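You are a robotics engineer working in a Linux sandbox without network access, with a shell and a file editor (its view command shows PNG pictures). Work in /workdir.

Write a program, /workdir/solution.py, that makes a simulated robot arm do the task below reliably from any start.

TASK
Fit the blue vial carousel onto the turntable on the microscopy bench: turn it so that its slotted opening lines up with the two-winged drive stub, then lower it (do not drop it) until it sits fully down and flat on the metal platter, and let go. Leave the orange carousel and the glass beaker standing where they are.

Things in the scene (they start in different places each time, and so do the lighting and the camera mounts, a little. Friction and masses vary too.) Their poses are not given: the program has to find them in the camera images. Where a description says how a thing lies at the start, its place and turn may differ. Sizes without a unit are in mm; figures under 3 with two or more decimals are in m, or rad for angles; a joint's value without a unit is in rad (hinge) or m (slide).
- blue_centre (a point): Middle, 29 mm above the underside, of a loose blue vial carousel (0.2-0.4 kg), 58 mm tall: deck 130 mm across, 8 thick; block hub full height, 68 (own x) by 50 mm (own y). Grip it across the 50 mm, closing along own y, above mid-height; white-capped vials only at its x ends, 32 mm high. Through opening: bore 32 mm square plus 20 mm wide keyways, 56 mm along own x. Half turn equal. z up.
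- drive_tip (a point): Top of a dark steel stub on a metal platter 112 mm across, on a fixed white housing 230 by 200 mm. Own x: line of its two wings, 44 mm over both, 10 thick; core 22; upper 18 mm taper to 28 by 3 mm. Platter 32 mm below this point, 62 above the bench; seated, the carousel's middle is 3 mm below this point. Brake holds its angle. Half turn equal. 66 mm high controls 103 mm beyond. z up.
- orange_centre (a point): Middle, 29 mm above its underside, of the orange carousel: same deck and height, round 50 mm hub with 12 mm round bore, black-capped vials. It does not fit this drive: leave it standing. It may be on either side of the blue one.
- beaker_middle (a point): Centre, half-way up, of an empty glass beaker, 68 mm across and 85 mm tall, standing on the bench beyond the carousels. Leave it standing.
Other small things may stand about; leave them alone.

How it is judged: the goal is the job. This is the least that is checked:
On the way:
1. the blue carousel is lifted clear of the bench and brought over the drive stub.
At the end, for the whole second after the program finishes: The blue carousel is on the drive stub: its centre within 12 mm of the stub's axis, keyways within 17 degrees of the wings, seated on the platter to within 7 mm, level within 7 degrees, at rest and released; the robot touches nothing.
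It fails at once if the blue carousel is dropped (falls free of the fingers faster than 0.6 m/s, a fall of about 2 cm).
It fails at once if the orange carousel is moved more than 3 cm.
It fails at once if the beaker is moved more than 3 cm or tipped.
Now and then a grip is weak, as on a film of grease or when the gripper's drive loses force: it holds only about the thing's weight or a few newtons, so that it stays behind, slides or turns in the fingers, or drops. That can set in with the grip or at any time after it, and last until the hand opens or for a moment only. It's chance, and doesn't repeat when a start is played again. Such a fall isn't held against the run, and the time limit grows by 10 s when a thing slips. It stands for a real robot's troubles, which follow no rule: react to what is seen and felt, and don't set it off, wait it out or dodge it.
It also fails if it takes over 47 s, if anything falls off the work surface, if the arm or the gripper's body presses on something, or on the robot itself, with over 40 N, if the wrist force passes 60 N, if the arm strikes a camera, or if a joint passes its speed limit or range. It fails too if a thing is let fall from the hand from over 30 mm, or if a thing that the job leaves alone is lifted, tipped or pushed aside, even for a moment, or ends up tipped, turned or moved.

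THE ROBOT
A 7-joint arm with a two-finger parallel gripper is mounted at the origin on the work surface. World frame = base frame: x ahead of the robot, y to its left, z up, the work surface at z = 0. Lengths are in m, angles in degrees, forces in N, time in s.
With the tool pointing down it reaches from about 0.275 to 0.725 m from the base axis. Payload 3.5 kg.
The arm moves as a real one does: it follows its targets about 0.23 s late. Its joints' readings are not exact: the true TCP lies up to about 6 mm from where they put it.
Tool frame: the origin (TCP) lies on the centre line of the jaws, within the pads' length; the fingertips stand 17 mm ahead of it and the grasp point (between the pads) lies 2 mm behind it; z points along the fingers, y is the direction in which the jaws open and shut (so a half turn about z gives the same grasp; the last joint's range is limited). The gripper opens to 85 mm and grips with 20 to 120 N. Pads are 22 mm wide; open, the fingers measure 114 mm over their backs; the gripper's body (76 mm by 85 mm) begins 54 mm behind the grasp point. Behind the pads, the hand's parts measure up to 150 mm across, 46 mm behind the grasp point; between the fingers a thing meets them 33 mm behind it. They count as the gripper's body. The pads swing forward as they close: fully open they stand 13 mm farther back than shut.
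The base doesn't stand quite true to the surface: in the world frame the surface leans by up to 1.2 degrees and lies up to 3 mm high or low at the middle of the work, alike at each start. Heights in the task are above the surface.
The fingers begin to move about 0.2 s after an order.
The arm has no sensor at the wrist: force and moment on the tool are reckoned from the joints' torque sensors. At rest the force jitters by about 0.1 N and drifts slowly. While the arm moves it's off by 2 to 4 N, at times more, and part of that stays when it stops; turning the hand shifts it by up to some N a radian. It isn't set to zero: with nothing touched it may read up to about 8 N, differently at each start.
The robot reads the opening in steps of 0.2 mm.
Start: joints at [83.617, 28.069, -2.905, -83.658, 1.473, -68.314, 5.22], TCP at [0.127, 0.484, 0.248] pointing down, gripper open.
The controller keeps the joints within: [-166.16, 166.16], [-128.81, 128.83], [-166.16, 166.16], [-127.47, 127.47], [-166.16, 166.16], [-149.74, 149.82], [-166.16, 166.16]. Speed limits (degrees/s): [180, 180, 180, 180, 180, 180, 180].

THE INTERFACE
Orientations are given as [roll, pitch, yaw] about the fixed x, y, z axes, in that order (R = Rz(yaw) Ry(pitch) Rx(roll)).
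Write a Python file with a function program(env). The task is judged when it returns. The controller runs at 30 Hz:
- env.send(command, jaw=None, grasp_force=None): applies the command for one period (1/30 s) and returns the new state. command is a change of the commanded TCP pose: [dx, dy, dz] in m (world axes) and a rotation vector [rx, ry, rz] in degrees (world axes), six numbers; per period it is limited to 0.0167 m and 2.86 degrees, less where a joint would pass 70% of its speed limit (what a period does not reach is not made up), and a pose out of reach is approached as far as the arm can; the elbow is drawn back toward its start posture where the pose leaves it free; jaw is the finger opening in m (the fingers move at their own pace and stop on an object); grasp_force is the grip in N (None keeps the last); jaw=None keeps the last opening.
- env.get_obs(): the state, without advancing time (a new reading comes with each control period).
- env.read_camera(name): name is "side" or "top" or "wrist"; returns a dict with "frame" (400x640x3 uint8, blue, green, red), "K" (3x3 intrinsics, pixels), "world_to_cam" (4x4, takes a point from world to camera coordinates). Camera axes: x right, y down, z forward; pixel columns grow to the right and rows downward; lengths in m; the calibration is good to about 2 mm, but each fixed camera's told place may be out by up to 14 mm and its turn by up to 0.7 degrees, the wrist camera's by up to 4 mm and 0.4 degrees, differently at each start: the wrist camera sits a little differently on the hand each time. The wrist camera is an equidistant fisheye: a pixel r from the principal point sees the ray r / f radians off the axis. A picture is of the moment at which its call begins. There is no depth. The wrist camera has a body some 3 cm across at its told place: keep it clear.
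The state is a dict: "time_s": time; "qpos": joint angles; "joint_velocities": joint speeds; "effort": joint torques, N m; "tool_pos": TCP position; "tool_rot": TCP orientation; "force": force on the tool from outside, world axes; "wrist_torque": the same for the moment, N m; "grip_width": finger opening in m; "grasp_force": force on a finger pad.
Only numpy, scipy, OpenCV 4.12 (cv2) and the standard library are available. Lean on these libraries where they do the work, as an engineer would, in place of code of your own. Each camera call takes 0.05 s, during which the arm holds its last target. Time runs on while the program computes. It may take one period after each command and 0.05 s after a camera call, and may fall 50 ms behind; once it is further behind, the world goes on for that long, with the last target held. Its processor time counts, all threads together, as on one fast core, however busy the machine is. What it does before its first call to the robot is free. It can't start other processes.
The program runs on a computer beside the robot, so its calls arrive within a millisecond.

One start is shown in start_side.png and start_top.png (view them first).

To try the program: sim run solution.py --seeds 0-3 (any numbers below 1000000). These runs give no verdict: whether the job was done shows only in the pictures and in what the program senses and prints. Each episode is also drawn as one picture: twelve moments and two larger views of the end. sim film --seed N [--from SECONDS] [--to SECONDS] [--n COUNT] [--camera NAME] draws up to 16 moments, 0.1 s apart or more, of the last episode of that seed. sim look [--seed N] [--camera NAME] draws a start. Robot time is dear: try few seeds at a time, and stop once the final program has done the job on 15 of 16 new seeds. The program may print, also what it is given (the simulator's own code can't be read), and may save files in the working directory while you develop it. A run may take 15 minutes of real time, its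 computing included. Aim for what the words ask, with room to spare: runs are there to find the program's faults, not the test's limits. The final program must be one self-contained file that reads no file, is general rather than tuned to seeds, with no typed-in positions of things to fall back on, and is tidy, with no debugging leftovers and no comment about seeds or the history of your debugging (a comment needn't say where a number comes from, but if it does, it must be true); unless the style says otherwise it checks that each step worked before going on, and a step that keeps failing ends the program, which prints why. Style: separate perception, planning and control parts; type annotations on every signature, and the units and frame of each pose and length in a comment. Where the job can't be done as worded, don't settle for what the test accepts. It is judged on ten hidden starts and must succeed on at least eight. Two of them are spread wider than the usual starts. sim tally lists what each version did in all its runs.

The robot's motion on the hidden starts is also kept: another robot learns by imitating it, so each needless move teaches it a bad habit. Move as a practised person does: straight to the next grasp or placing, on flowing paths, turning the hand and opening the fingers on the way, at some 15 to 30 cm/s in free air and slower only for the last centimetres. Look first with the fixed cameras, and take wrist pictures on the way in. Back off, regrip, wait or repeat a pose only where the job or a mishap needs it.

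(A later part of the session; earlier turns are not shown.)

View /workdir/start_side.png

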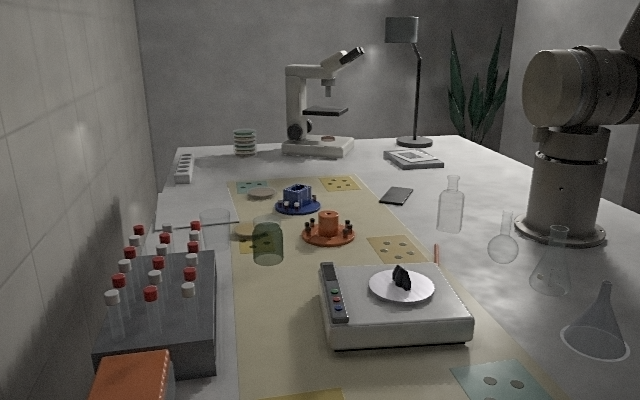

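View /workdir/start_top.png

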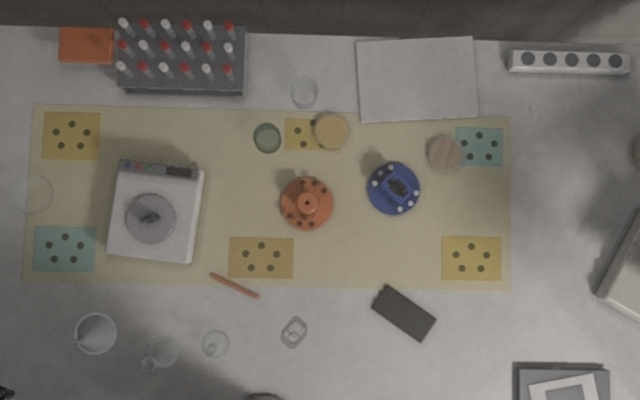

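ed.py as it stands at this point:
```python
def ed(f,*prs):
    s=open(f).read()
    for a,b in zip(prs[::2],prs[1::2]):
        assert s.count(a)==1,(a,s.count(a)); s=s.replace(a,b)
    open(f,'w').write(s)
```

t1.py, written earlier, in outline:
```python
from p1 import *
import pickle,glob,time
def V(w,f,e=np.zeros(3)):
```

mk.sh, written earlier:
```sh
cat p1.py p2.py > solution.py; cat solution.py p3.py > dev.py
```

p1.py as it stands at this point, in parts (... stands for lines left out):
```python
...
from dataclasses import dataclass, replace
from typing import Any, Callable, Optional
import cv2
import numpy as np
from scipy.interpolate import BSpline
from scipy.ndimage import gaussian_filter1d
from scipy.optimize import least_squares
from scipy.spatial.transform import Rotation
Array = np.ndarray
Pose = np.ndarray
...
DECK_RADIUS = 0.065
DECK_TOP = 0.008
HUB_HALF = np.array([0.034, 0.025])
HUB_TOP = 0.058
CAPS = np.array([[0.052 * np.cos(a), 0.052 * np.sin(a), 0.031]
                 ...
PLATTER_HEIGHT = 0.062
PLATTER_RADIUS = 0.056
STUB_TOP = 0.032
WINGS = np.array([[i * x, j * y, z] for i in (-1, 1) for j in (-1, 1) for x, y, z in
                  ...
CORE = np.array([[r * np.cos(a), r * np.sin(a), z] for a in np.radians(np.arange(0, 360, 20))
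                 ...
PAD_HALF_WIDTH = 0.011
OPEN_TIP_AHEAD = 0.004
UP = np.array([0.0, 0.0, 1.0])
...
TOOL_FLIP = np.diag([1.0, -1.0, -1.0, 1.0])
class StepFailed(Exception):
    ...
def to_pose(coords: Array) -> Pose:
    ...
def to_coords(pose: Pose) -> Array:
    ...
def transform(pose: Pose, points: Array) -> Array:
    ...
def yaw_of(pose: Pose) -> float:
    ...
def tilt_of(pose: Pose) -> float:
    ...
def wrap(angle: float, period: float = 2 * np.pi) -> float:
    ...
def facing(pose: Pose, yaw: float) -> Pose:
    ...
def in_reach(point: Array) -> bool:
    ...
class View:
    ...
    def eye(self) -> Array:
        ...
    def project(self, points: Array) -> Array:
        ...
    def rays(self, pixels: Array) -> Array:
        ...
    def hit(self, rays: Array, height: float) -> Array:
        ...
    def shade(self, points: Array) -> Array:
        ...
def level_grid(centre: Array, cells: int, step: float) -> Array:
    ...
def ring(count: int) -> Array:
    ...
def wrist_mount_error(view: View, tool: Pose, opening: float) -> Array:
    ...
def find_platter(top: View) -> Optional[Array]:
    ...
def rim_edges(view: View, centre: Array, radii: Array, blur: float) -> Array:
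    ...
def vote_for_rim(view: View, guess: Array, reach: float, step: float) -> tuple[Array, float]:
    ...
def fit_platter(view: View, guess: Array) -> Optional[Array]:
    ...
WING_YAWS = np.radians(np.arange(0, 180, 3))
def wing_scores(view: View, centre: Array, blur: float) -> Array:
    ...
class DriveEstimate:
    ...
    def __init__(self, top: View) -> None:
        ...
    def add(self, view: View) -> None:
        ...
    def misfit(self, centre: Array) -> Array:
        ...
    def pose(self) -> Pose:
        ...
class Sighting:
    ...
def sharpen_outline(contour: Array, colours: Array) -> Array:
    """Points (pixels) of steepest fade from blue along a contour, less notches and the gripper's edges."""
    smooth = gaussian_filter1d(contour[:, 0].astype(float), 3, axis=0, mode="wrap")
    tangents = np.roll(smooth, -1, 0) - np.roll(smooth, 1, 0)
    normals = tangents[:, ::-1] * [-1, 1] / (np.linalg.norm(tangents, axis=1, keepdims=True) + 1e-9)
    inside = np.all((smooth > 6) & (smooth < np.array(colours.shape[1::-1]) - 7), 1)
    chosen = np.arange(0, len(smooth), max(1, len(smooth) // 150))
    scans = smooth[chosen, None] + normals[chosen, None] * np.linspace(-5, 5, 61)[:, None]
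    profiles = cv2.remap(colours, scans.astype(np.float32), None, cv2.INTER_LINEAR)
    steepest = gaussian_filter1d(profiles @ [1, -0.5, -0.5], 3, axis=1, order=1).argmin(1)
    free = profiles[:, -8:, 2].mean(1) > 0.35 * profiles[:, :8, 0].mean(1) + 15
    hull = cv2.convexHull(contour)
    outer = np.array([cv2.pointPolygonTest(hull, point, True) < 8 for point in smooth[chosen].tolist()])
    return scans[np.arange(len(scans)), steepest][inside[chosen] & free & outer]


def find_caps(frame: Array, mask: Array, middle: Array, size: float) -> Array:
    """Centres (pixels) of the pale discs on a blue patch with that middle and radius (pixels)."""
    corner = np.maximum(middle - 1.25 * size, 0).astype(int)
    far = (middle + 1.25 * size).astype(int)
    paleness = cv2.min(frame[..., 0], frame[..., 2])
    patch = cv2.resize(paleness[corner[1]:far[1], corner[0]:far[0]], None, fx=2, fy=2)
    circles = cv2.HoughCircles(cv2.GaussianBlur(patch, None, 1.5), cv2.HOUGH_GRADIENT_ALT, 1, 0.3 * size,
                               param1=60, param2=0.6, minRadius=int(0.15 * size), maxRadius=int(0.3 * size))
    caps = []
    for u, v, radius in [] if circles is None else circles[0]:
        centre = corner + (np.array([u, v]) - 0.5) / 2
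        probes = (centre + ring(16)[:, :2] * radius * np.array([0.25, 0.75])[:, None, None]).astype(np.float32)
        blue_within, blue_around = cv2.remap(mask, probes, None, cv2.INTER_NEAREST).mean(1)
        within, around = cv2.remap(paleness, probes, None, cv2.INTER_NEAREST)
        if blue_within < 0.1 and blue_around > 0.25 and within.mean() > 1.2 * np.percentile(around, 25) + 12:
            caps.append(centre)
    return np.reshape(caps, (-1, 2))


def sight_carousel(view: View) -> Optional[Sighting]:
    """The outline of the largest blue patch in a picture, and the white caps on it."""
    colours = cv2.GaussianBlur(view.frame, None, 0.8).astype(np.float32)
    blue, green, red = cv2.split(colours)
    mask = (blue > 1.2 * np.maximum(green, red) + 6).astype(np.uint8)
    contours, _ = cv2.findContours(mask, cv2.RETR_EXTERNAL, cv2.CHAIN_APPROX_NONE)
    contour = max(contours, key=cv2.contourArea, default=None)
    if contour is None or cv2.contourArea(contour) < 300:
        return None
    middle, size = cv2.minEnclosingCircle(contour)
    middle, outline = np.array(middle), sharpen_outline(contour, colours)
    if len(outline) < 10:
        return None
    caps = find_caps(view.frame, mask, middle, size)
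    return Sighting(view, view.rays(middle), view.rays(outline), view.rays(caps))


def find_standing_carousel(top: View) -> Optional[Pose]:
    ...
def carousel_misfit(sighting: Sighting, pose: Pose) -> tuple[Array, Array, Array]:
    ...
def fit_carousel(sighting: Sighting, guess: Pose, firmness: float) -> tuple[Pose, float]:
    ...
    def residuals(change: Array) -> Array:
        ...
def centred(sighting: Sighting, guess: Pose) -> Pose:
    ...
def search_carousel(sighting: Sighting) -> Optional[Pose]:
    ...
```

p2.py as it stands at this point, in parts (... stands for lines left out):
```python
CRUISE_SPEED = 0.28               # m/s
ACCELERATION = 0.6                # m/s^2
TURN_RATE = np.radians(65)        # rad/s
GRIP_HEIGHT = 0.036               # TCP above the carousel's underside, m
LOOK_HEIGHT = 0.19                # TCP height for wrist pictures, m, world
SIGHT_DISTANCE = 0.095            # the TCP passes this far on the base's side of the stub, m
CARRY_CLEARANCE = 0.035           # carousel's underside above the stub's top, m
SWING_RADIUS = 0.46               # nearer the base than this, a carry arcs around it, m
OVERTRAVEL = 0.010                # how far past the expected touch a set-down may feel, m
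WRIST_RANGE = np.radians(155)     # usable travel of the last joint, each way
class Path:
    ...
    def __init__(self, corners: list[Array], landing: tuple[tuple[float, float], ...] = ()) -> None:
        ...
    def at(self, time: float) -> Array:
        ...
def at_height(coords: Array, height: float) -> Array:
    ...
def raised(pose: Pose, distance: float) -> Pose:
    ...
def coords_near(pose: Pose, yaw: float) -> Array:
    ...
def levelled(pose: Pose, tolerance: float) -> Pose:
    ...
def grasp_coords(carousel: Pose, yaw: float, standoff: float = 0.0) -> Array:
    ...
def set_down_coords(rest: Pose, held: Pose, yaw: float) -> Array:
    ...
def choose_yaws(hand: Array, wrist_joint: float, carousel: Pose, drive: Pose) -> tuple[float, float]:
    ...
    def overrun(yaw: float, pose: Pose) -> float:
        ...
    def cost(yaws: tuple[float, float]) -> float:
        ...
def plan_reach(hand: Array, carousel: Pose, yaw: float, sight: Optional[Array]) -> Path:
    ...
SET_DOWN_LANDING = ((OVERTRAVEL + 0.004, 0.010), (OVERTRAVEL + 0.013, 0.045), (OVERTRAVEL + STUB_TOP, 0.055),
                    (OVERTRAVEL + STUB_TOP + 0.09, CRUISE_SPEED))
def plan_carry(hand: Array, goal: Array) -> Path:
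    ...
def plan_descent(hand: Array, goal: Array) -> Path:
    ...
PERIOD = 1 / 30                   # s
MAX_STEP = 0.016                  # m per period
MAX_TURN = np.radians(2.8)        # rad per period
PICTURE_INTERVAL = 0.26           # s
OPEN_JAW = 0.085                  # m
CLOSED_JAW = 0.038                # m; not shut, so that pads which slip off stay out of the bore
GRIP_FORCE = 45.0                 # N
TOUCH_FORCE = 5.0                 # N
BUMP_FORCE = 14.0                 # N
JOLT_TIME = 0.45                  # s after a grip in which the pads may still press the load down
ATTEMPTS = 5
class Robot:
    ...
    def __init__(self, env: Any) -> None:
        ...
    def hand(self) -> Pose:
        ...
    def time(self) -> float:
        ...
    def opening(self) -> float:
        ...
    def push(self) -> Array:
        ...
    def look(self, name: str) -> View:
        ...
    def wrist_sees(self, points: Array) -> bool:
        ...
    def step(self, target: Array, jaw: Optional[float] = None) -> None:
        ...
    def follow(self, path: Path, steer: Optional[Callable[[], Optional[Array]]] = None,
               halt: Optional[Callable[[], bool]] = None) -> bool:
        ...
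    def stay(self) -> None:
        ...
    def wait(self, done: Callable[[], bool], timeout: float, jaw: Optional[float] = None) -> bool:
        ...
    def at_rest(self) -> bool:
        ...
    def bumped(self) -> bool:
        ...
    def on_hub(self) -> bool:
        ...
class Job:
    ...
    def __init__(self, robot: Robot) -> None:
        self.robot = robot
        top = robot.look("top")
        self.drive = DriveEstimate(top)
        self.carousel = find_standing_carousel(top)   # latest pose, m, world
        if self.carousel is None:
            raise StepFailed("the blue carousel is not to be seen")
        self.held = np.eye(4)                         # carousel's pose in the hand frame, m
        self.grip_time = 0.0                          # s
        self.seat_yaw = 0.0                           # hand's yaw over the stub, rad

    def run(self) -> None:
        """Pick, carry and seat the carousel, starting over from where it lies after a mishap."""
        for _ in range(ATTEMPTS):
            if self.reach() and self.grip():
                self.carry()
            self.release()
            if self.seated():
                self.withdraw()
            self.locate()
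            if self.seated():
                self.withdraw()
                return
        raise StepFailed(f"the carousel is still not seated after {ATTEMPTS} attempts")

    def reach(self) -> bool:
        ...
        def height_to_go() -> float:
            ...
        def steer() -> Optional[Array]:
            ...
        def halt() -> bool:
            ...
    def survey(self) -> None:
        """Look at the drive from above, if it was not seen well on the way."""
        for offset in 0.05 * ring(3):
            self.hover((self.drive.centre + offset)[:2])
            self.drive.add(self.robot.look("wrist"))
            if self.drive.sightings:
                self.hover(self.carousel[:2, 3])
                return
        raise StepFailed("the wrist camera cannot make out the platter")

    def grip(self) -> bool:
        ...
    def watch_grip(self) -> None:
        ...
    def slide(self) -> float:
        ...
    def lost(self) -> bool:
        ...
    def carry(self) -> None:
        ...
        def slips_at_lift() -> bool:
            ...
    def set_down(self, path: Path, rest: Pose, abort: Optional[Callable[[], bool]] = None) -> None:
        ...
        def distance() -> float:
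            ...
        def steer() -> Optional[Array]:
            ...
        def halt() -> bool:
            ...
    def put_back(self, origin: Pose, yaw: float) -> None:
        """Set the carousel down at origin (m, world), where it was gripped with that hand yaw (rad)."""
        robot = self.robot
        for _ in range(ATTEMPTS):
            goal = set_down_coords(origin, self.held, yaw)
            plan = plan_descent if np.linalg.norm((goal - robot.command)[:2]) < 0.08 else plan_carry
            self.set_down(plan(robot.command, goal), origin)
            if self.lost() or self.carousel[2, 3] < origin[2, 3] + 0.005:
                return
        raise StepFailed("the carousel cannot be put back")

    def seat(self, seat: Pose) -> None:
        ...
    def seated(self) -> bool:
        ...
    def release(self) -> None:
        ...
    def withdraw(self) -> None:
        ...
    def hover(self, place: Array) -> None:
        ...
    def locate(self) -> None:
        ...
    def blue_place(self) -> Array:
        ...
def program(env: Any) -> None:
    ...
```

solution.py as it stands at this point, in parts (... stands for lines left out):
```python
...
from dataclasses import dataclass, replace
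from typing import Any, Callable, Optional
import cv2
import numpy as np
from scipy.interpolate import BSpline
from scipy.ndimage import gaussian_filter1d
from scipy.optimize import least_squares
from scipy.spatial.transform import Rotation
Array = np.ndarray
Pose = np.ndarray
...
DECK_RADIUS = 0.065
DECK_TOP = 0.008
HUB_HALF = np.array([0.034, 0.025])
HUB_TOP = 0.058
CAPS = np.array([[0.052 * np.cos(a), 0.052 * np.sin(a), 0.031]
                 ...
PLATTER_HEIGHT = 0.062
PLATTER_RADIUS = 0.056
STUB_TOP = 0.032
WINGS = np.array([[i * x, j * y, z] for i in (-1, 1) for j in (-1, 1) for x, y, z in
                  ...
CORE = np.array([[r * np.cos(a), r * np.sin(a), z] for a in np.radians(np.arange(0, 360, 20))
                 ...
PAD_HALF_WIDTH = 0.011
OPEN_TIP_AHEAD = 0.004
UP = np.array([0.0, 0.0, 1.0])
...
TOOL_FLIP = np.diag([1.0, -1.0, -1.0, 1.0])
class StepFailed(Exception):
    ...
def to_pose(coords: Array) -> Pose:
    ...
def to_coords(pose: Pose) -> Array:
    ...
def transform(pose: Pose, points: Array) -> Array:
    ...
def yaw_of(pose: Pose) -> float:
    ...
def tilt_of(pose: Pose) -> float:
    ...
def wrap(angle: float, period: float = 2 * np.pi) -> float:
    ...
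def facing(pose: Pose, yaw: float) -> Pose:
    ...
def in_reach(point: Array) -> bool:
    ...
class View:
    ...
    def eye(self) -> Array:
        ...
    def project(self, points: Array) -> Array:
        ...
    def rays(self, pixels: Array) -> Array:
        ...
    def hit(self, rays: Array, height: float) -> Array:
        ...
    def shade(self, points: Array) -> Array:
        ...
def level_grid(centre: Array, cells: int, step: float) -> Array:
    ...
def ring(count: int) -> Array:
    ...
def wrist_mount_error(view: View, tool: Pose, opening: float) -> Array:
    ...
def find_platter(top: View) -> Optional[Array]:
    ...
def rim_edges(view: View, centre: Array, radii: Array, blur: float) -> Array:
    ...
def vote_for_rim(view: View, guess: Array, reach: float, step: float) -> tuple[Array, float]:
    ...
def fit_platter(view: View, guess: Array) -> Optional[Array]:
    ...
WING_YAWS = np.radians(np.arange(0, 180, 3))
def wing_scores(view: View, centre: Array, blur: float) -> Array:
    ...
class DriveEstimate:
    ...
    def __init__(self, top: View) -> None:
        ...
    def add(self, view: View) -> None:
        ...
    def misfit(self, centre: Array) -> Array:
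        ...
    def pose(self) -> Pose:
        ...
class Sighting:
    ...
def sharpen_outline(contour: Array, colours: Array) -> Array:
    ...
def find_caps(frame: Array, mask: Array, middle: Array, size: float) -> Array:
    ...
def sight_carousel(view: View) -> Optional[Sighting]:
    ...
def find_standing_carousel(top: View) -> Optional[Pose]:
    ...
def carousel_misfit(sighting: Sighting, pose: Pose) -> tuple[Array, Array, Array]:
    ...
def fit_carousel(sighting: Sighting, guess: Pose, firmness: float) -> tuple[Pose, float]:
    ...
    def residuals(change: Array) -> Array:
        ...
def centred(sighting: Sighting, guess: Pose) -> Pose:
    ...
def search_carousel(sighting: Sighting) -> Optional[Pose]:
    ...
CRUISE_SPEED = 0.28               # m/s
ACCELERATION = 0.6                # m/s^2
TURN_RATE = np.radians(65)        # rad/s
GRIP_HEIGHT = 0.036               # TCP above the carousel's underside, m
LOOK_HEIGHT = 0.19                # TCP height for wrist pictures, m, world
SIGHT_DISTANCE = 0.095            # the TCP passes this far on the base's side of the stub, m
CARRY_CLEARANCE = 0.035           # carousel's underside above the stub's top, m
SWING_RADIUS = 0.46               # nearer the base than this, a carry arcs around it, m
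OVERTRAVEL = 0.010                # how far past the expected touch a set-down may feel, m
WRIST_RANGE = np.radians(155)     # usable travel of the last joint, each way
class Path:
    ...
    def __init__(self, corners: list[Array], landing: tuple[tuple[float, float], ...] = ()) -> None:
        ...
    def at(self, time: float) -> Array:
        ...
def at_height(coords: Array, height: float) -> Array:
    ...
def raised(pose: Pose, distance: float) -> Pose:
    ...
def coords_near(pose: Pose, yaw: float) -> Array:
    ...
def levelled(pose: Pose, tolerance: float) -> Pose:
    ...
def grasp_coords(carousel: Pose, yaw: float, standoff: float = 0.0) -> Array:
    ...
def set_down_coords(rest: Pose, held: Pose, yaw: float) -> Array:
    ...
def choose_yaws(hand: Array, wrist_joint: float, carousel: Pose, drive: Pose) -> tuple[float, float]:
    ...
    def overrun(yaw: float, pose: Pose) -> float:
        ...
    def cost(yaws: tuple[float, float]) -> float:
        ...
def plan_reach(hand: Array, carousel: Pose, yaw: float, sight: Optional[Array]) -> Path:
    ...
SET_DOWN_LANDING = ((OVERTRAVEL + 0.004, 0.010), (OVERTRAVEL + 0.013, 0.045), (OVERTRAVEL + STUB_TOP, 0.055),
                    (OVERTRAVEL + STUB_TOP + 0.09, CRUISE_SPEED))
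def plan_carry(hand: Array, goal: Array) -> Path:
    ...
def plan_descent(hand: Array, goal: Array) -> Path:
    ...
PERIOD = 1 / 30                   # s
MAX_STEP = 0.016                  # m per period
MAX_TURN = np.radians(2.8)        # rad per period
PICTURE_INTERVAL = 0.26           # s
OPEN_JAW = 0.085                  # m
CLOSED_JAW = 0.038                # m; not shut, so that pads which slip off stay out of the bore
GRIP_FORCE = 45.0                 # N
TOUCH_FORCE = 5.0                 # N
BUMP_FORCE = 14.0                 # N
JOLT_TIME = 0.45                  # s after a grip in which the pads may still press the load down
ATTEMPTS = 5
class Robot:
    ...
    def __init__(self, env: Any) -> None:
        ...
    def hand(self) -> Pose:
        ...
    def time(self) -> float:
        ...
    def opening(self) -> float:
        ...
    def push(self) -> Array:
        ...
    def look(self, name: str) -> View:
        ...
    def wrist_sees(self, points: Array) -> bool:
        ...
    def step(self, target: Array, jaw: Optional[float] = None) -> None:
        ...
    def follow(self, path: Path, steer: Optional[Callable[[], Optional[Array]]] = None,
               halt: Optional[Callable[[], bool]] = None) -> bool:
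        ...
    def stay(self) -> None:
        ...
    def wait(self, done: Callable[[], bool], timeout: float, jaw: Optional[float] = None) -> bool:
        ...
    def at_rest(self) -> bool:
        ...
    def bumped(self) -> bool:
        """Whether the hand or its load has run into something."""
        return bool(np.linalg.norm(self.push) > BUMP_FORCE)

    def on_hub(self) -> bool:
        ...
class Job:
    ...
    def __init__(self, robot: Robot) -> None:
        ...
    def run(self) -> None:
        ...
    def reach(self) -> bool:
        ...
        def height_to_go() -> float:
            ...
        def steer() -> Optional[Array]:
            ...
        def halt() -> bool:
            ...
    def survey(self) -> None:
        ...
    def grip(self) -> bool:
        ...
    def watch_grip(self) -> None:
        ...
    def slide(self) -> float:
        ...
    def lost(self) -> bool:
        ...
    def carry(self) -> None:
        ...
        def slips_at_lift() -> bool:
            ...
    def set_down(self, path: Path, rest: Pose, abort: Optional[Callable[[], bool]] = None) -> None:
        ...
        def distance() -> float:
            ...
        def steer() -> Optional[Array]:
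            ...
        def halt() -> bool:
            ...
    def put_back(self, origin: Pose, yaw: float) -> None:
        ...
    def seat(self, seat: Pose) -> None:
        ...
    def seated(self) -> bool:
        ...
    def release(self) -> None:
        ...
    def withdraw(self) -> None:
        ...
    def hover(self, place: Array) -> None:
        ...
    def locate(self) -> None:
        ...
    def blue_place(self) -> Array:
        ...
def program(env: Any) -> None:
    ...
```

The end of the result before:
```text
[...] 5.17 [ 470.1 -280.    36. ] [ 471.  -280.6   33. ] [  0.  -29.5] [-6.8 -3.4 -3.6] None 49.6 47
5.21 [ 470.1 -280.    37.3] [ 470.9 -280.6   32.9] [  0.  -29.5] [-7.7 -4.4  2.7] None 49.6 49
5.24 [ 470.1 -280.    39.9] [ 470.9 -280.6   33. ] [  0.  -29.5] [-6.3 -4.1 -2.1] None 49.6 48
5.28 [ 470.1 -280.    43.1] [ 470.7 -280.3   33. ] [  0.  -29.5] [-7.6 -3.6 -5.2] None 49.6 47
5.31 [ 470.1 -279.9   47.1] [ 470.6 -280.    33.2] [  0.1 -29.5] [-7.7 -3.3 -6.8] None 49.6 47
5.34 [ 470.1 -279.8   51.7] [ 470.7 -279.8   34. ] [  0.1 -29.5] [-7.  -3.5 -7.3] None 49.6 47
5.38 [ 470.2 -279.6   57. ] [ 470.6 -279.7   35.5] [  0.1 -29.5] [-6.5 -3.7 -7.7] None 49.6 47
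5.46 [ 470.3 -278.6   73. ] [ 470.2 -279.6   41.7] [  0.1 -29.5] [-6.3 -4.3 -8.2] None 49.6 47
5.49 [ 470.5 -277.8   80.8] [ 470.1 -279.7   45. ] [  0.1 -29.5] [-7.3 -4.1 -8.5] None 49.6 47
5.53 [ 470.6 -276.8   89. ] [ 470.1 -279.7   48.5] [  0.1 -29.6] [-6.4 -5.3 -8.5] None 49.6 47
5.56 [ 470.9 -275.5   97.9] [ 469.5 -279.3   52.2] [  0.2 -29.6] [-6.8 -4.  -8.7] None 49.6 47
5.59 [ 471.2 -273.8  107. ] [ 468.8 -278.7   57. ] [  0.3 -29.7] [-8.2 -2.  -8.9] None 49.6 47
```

```bash
cd /workdir; python3 - <<'E'
from ed import ed
ed('p2.py','''has run into something."""
        return bool(np.linalg.norm(self.push) > BUMP_FORCE)''','''has run into something; a support that lets up does not count."""
        x, y, z = self.push
        return bool(np.linalg.norm([x, y, max(z, 0.0)]) > BUMP_FORCE)''')
import pickle,glob,numpy as np
for f in sorted(glob.glob('d/run_*')):
  d=pickle.load(open(f,'rb'));F=np.array([o['force'] for c,j,o in d['L']]);Z=np.array([o['tool_pos'] for c,j,o in d['L']])
  P=np.array([F[i]-np.median(F[max(0,i-23):i+1][:12],0) for i in range(len(F))]);P[:,2]=P[:,2].clip(0)
  print(np.linalg.norm(P[Z[:,2]>.11],axis=1).max().round(1),end=' ')
E
sh mk.sh; sim run solution.py --seeds 1000-1007 | grep -v -e printed -e drawn
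```

```text
3.5 4.1 10.6 5.2 5.2 5.0 4.2 3.9 5.4 5.0 5.1 5.4 5.1 seed 1000: ran (10.91 s, 0.11 s of it while the program computed)
  peaks (forces smoothed over 0.04 s; joint_speed as a share of its limit): {'wrist_N': 11.14, 'joint_speed': 0.2}
    The blue carousel is seated on the turntable.
seed 1001: ran (10.15 s, 0.1 s of it while the program computed)
  peaks (forces smoothed over 0.04 s; joint_speed as a share of its limit): {'wrist_N': 12.52, 'joint_speed': 0.38}
    The blue carousel is seated on the turntable.
seed 1002: ran (11.91 s, 0.07 s of it while the program computed)
  peaks (forces smoothed over 0.04 s; joint_speed as a share of its limit): {'wrist_N': 12.61, 'joint_speed': 0.39}
    The blue carousel is seated on the turntable.
seed 1003: ran (10.16 s, 0.07 s of it while the program computed)
  peaks (forces smoothed over 0.04 s; joint_speed as a share of its limit): {'wrist_N': 18.34, 'joint_speed': 0.21}
    The blue carousel is seated on the turntable.
seed 1004: ran (10.75 s, 0.08 s of it while the program computed)
  peaks (forces smoothed over 0.04 s; joint_speed as a share of its limit): {'wrist_N': 6.08, 'joint_speed': 0.24}
    The blue carousel is seated on the turntable.
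seed 1005: ran (10.69 s, 0.07 s of it while the program computed)
  peaks (forces smoothed over 0.04 s; joint_speed as a share of its limit): {'wrist_N': 11.58, 'joint_speed': 0.44}
    The blue carousel is seated on the turntable.
seed 1006: ran (10.15 s, 0.07 s of it while the program computed)
  peaks (forces smoothed over 0.04 s; joint_speed as a share of its limit): {'wrist_N': 10.71, 'joint_speed': 0.22}
    The blue carousel is seated on the turntable.
seed 1007: ran (1.47 s, 0.07 s of it while the program computed)
  peaks (forces smoothed over 0.04 s; joint_speed as a share of its limit): {'wrist_N': 0.06, 'joint_speed': 0.0}
    Stopped: the blue carousel is not to be seen.
8 run
```

```bash
cd /workdir; f=$(sim look --seed 1007 --camera top | awk '{print $2}'); mv $f d/T_1007.png; python3 -c "
from t1 import *
w=pickle.load(open('d/run_55616.pkl','rb'))['P'][1];v=V(w,False);v.frame=im=cv2.imread('d/T_1007.png')
c=cv2.GaussianBlur(im,None,.8).astype('f4');m=(c[...,0]>1.2*c[...,1:].max(2)+6).astype('u1')*255
print(find_standing_carousel(v))
cv2.imwrite('d/m.png',cv2.resize(np.hstack([im,cv2.merge([m]*3)]),None,fx=1.5,fy=1.5))"
```

View /workdir/d/m.png

```text
None
```

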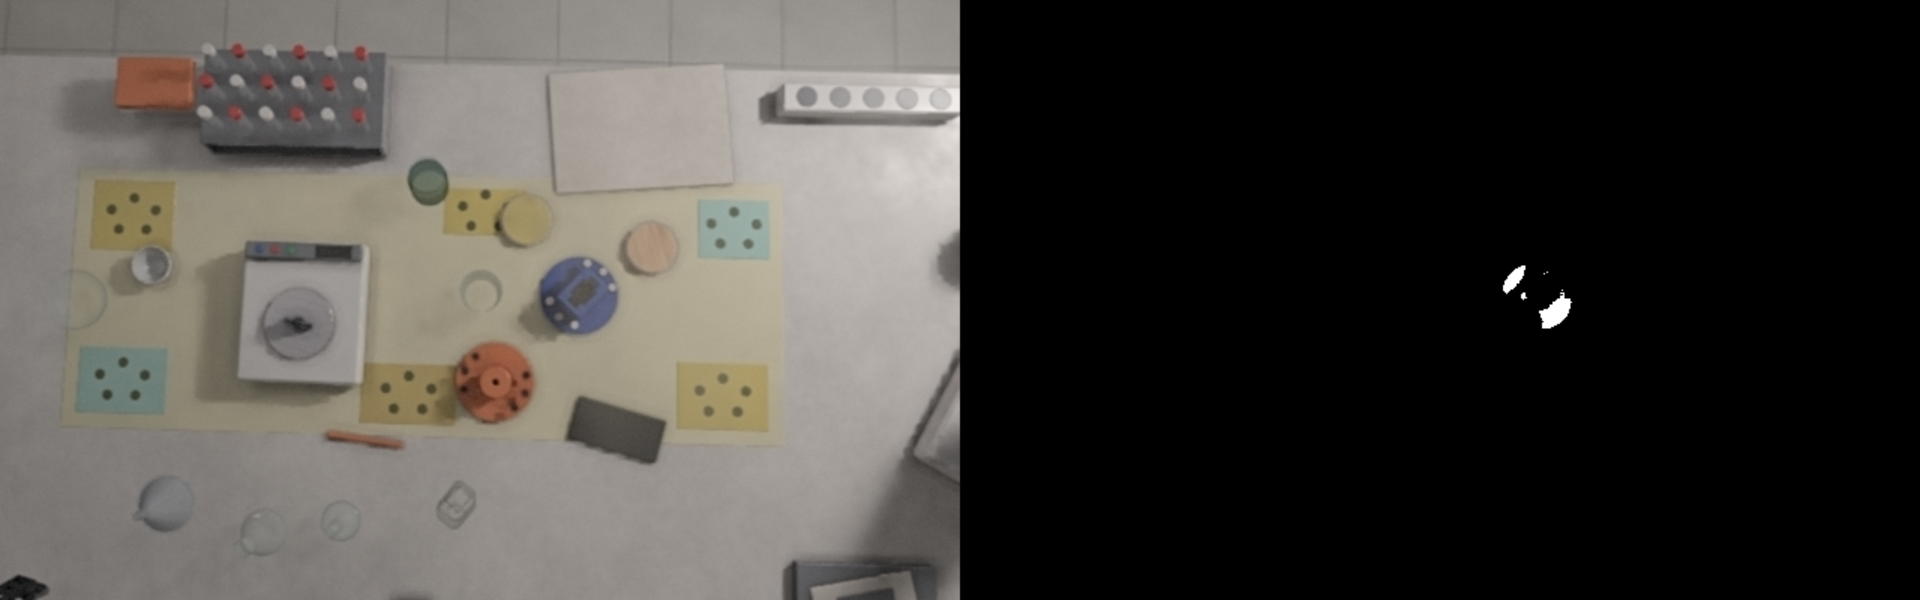

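```bash
cd /workdir; python3 - <<'E'
from ed import ed
ed('p1.py','''    blue, green, red = cv2.split(colours)
    mask = (blue > 1.2 * np.maximum(green, red) + 6).astype(np.uint8)
''','''    mask = blue_mask(colours)
''','''def sight_carousel(''','''def blue_mask(colours: Array) -> Array:
    """Pixels well on the way from the picture's greys to its bluest, so that glare and tint do not matter."""
    blue, green, red = cv2.split(colours)
    blueness = (blue - np.maximum(green, red)) / (blue + 40)
    grey, bluest = np.percentile(blueness[::3, ::3], [70, 99.8])
    return (blueness > grey + np.clip(0.33 * (bluest - grey), 0.05, 0.15)).astype(np.uint8)


def sight_carousel(''',
'''    free = profiles[:, -8:, 2].mean(1) > 0.35 * profiles[:, :8, 0].mean(1) + 15
''','''    black = max(10.0, profiles.min())
    free = profiles[:, -8:, 2].mean(1) - black > 0.35 * (profiles[:, :8, 0].mean(1) - black) + 8
''',"1.2 * np.percentile(around, 25) + 12","np.percentile(around, 25) + 18",
"    circles = cv2.HoughCircles","    patch = cv2.normalize(patch, None, 0, 200, cv2.NORM_MINMAX)\n    circles = cv2.HoughCircles")
ed('p2.py','''        self.carousel = find_standing_carousel(top)   # latest pose, m, world
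        if self.carousel is None:
            raise StepFailed("the blue carousel is not to be seen")
''','''        self.carousel = find_standing_carousel(top)   # latest pose, m, world; None until seen
''','''        for _ in range(ATTEMPTS):
            if self.reach()''','''        if self.carousel is None:
            self.carousel = to_pose(np.r_[self.blue_place(), np.zeros(4)])
            self.survey()
            self.locate()
        for _ in range(ATTEMPTS):
            if self.reach()''','"""Look at the drive from above, if it was not seen well on the way."""','"""Look at the drive from above, then go over the carousel; for when passing looks will not do."""')
E
sh mk.sh;  for s in $(seq 160 259); do f=$(sim look --seed $s --camera top | awk '{print $2}'); mv $f d/T_$s.png; done
cat > t6.py <<'E'
from t1 import *
top=V(pickle.load(open('d/run_55616.pkl','rb'))['P'][1],False);I=[];bad=0
def haze(im,a,t): return (im*(1-a)+a*np.array(t)).clip(0,255).astype('u1')
for f in sorted(glob.glob('d/T_*')):
  top.frame=im=cv2.imread(f)
  try: D=DriveEstimate(top).pose
  except Exception as e: print(f,e);continue
  c=find_standing_carousel(top)
  if c is None: print(f,'none');continue
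  for F,z in ((D,0),(c,.03)): I.append(cv2.remap(top.frame,top.project(transform(F,level_grid(np.array([0,0,z]),42,.0018))).astype('f4'),None,1))
  top.frame=haze(im,.5,[115,122,130]);h=find_standing_carousel(top)
  if h is None or np.abs(facing(h,yaw_of(c))-c).max()>.08: bad+=1
print('hazed top bad',bad)
while len(I)%22: I.append(I[0]*0)
cv2.imwrite('d/m.png',np.vstack([np.hstack(I[i:i+22]) for i in range(0,len(I),22)]))
import re
for a in (0,.3,.5):
 R=[]
 for f in sorted(glob.glob('d/run_*')):
  d=pickle.load(open(f,'rb'))
  for l in d['log']:
    m=re.match(r'.* #(\d+) C \[(.*?)\] q(\S+)',l)
    if m and float(m[3]):
      c=np.array(m[2].split(),float);g=to_pose(np.r_[c[:3]/1e3,np.radians(c[3:])]);v=V(d['P'][int(m[1])],True,d['mount']);v.frame=haze(v.frame,a,[115,122,130]);t=time.process_time()
      s=sight_carousel(v);p,q=fit_carousel(s,g@to_pose(np.array([.003,.003,.003,0,0,.05])),5) if s else (g,0)
      R.append((q,np.linalg.norm(p[:3,3]-g[:3,3])*1e3,np.degrees(tilt_of(np.linalg.inv(g)@p)),time.process_time()-t))
 R=np.array(R);print(a,len(R),'rejected',(R[:,0]==0).sum(),np.percentile(R[R[:,0]>0],[2,50,98,100],axis=0).T)
E
OPENBLAS_NUM_THREADS=1 python3 t6.py
```

View /workdir/d/m.png

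```text
hazed top bad 0
0 232 rejected 1 [[1.0893 1.2479 1.454  1.5   ]
 [0.0307 0.1302 0.5614 2.6122]
 [0.0468 0.3569 1.3516 2.0838]
 [0.0261 0.0371 0.0464 0.0532]]
0.3 232 rejected 1 [[1.1048 1.2553 1.4162 1.4838]
 [0.0281 0.1676 0.8465 4.8507]
 [0.0402 0.4129 1.4166 2.3898]
 [0.0264 0.0377 0.0464 0.0498]]
0.5 232 rejected 0 [[1.1067 1.2552 1.4345 1.475 ]
 [0.0311 0.1779 0.896  4.2278]
 [0.057  0.4565 1.5094 2.3926]
 [0.0271 0.0394 0.0472 0.0505]]
```

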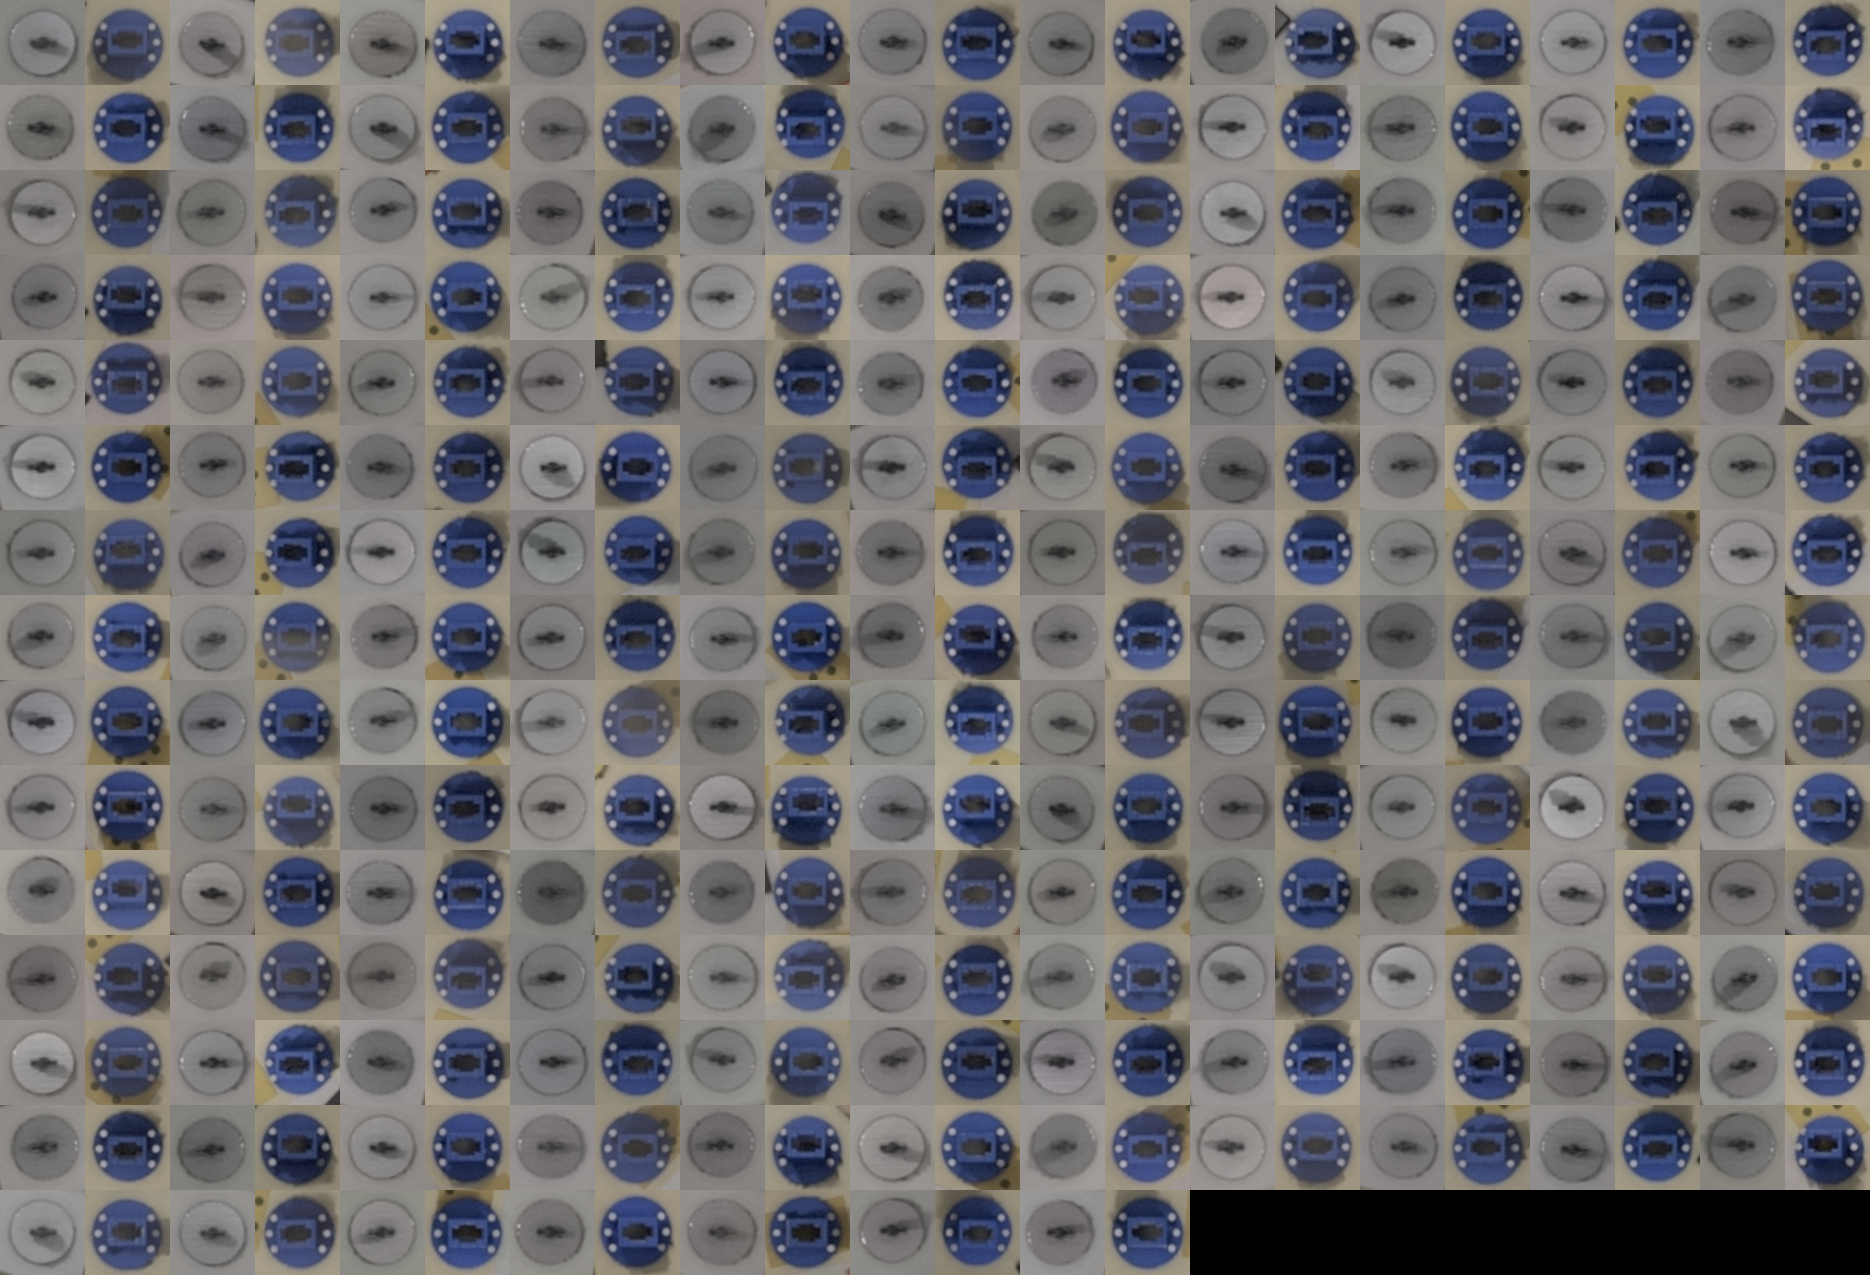

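```bash
cd /workdir; sim run solution.py --seeds 1007 | grep -v -e printed; sim run solution.py --seeds 2000-2007 | grep -v -e printed -e drawn
```

```text
seed 1007: ran (11.32 s, 0.1 s of it while the program computed)
  peaks (forces smoothed over 0.04 s; joint_speed as a share of its limit): {'wrist_N': 8.72, 'joint_speed': 0.38}
    The blue carousel is seated on the turntable.
seed 1007 drawn, picture: /workdir/pics/film_31_1007.png
1 run
seed 2000: ran (10.06 s, 0.11 s of it while the program computed)
  peaks (forces smoothed over 0.04 s; joint_speed as a share of its limit): {'wrist_N': 14.21, 'joint_speed': 0.21}
    The blue carousel is seated on the turntable.
seed 2001: ran (10.52 s, 0.08 s of it while the program computed)
  peaks (forces smoothed over 0.04 s; joint_speed as a share of its limit): {'wrist_N': 14.85, 'joint_speed': 0.35}
    The blue carousel is seated on the turntable.
seed 2002: ran (11.28 s, 0.1 s of it while the program computed)
  peaks (forces smoothed over 0.04 s; joint_speed as a share of its limit): {'wrist_N': 10.55, 'joint_speed': 0.51}
    The blue carousel is seated on the turntable.
seed 2003: ran (9.88 s, 0.08 s of it while the program computed)
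  peaks (forces smoothed over 0.04 s; joint_speed as a share of its limit): {'wrist_N': 13.05, 'joint_speed': 0.22}
    The blue carousel is seated on the turntable.
seed 2004: ran (12.22 s, 0.11 s of it while the program computed)
  peaks (forces smoothed over 0.04 s; joint_speed as a share of its limit): {'wrist_N': 12.97, 'joint_speed': 0.21}
    The blue carousel is seated on the turntable.
seed 2005: ran (11.04 s, 0.06 s of it while the program computed)
  peaks (forces smoothed over 0.04 s; joint_speed as a share of its limit): {'wrist_N': 11.56, 'joint_speed': 0.21}
    The blue carousel is seated on the turntable.
seed 2006: ran (11.64 s, 0.09 s of it while the program computed)
  peaks (forces smoothed over 0.04 s; joint_speed as a share of its limit): {'wrist_N': 11.41, 'joint_speed': 0.31}
    The blue carousel is seated on the turntable.
seed 2007: ran (12.52 s, 0.07 s of it while the program computed)
  peaks (forces smoothed over 0.04 s; joint_speed as a share of its limit): {'wrist_N': 12.34, 'joint_speed': 0.2}
    The blue carousel is seated on the turntable.
8 run
```

```bash
cd /workdir; sim run solution.py --seeds 2008-2015 | grep -v -e printed -e drawn; sim tally | tail -9; python3 -c "
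import cv2,glob,numpy as np
I=[]
for s in range(2000,2016):
  im=cv2.imread(glob.glob(f'pics/film_*_{s}.png')[0])[675:];im=np.hstack([im[110:350,190:430],cv2.resize(im[:,600:],(320,240))]);cv2.putText(im,str(s),(4,18),0,.6,(0,255,255));I.append(im)
I+=[I[0]*0]*2
cv2.imwrite('d/m.png',np.vstack([np.hstack(I[i:i+3]) for i in range(0,18,3)]))"
```

View /workdir/d/m.png

```text
seed 2008: ran (13.52 s, 0.07 s of it while the program computed)
  peaks (forces smoothed over 0.04 s; joint_speed as a share of its limit): {'wrist_N': 39.57, 'joint_speed': 0.21}
    The grip is weak or the carousel met something: putting it back.
    The blue carousel is seated on the turntable.
seed 2009: ran (11.58 s, 0.05 s of it while the program computed)
  peaks (forces smoothed over 0.04 s; joint_speed as a share of its limit): {'wrist_N': 14.15, 'joint_speed': 0.29}
    The blue carousel is seated on the turntable.
seed 2010: ran (9.78 s, 0.08 s of it while the program computed)
  peaks (forces smoothed over 0.04 s; joint_speed as a share of its limit): {'wrist_N': 15.53, 'joint_speed': 0.34}
    The blue carousel is seated on the turntable.
seed 2011: ran (9.97 s, 0.08 s of it while the program computed)
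  peaks (forces smoothed over 0.04 s; joint_speed as a share of its limit): {'wrist_N': 13.95, 'joint_speed': 0.51}
    The blue carousel is seated on the turntable.
seed 2012: ran (10.65 s, 0.08 s of it while the program computed)
  peaks (forces smoothed over 0.04 s; joint_speed as a share of its limit): {'wrist_N': 14.21, 'joint_speed': 0.22}
    The blue carousel is seated on the turntable.
seed 2013: ran (10.54 s, 0.07 s of it while the program computed)
  peaks (forces smoothed over 0.04 s; joint_speed as a share of its limit): {'wrist_N': 14.4, 'joint_speed': 0.32}
    The blue carousel is seated on the turntable.
seed 2014: ran (10.02 s, 0.08 s of it while the program computed)
  peaks (forces smoothed over 0.04 s; joint_speed as a share of its limit): {'wrist_N': 7.19, 'joint_speed': 0.44}
    The blue carousel is seated on the turntable.
seed 2015: ran (11.41 s, 0.09 s of it while the program computed)
  peaks (forces smoothed over 0.04 s; joint_speed as a share of its limit): {'wrist_N': 12.62, 'joint_speed': 0.35}
    The blue carousel is seated on the turntable.
8 run
version 8, fB.py: 1 runs, on seeds 6; peak wrist force 16 N, highest fall 8 mm, largest shift of a thing to be left alone 0 mm
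version 9, fC.py: 1 runs, on seeds 8; peak wrist force 25 N, highest fall 0 mm, largest shift of a thing to be left alone 0 mm
version 10, fD.py: 1 runs, on seeds 4; peak wrist force 14 N, highest fall 2 mm, largest shift of a thing to be left alone 0 mm
version 11, fE.py: 1 runs, on seeds 9; peak wrist force 25 N, highest fall 0 mm, largest shift of a thing to be left alone 0 mm
version 12, dev.py: 3 runs, on seeds 122,134,143; peak wrist force 18 N, highest fall 0 mm, largest shift of a thing to be left alone 0 mm
version 13, dev.py: 2 runs, on seeds 9,143; peak wrist force 39 N, highest fall 0 mm, largest shift of a thing to be left alone 0 mm
version 14, dev.py: 2 runs, on seeds 9,143; peak wrist force 19 N, highest fall 0 mm, largest shift of a thing to be left alone 0 mm
version 15, solution.py: 8 runs, on seeds 1000-1007; peak wrist force 18 N, highest fall 0 mm, largest shift of a thing to be left alone 0 mm
version 16, solution.py as it stands: 17 runs, on seeds 1007,2000-2015; peak wrist force 40 N, highest fall 0 mm, largest shift of a thing to be left alone 3 mm
```

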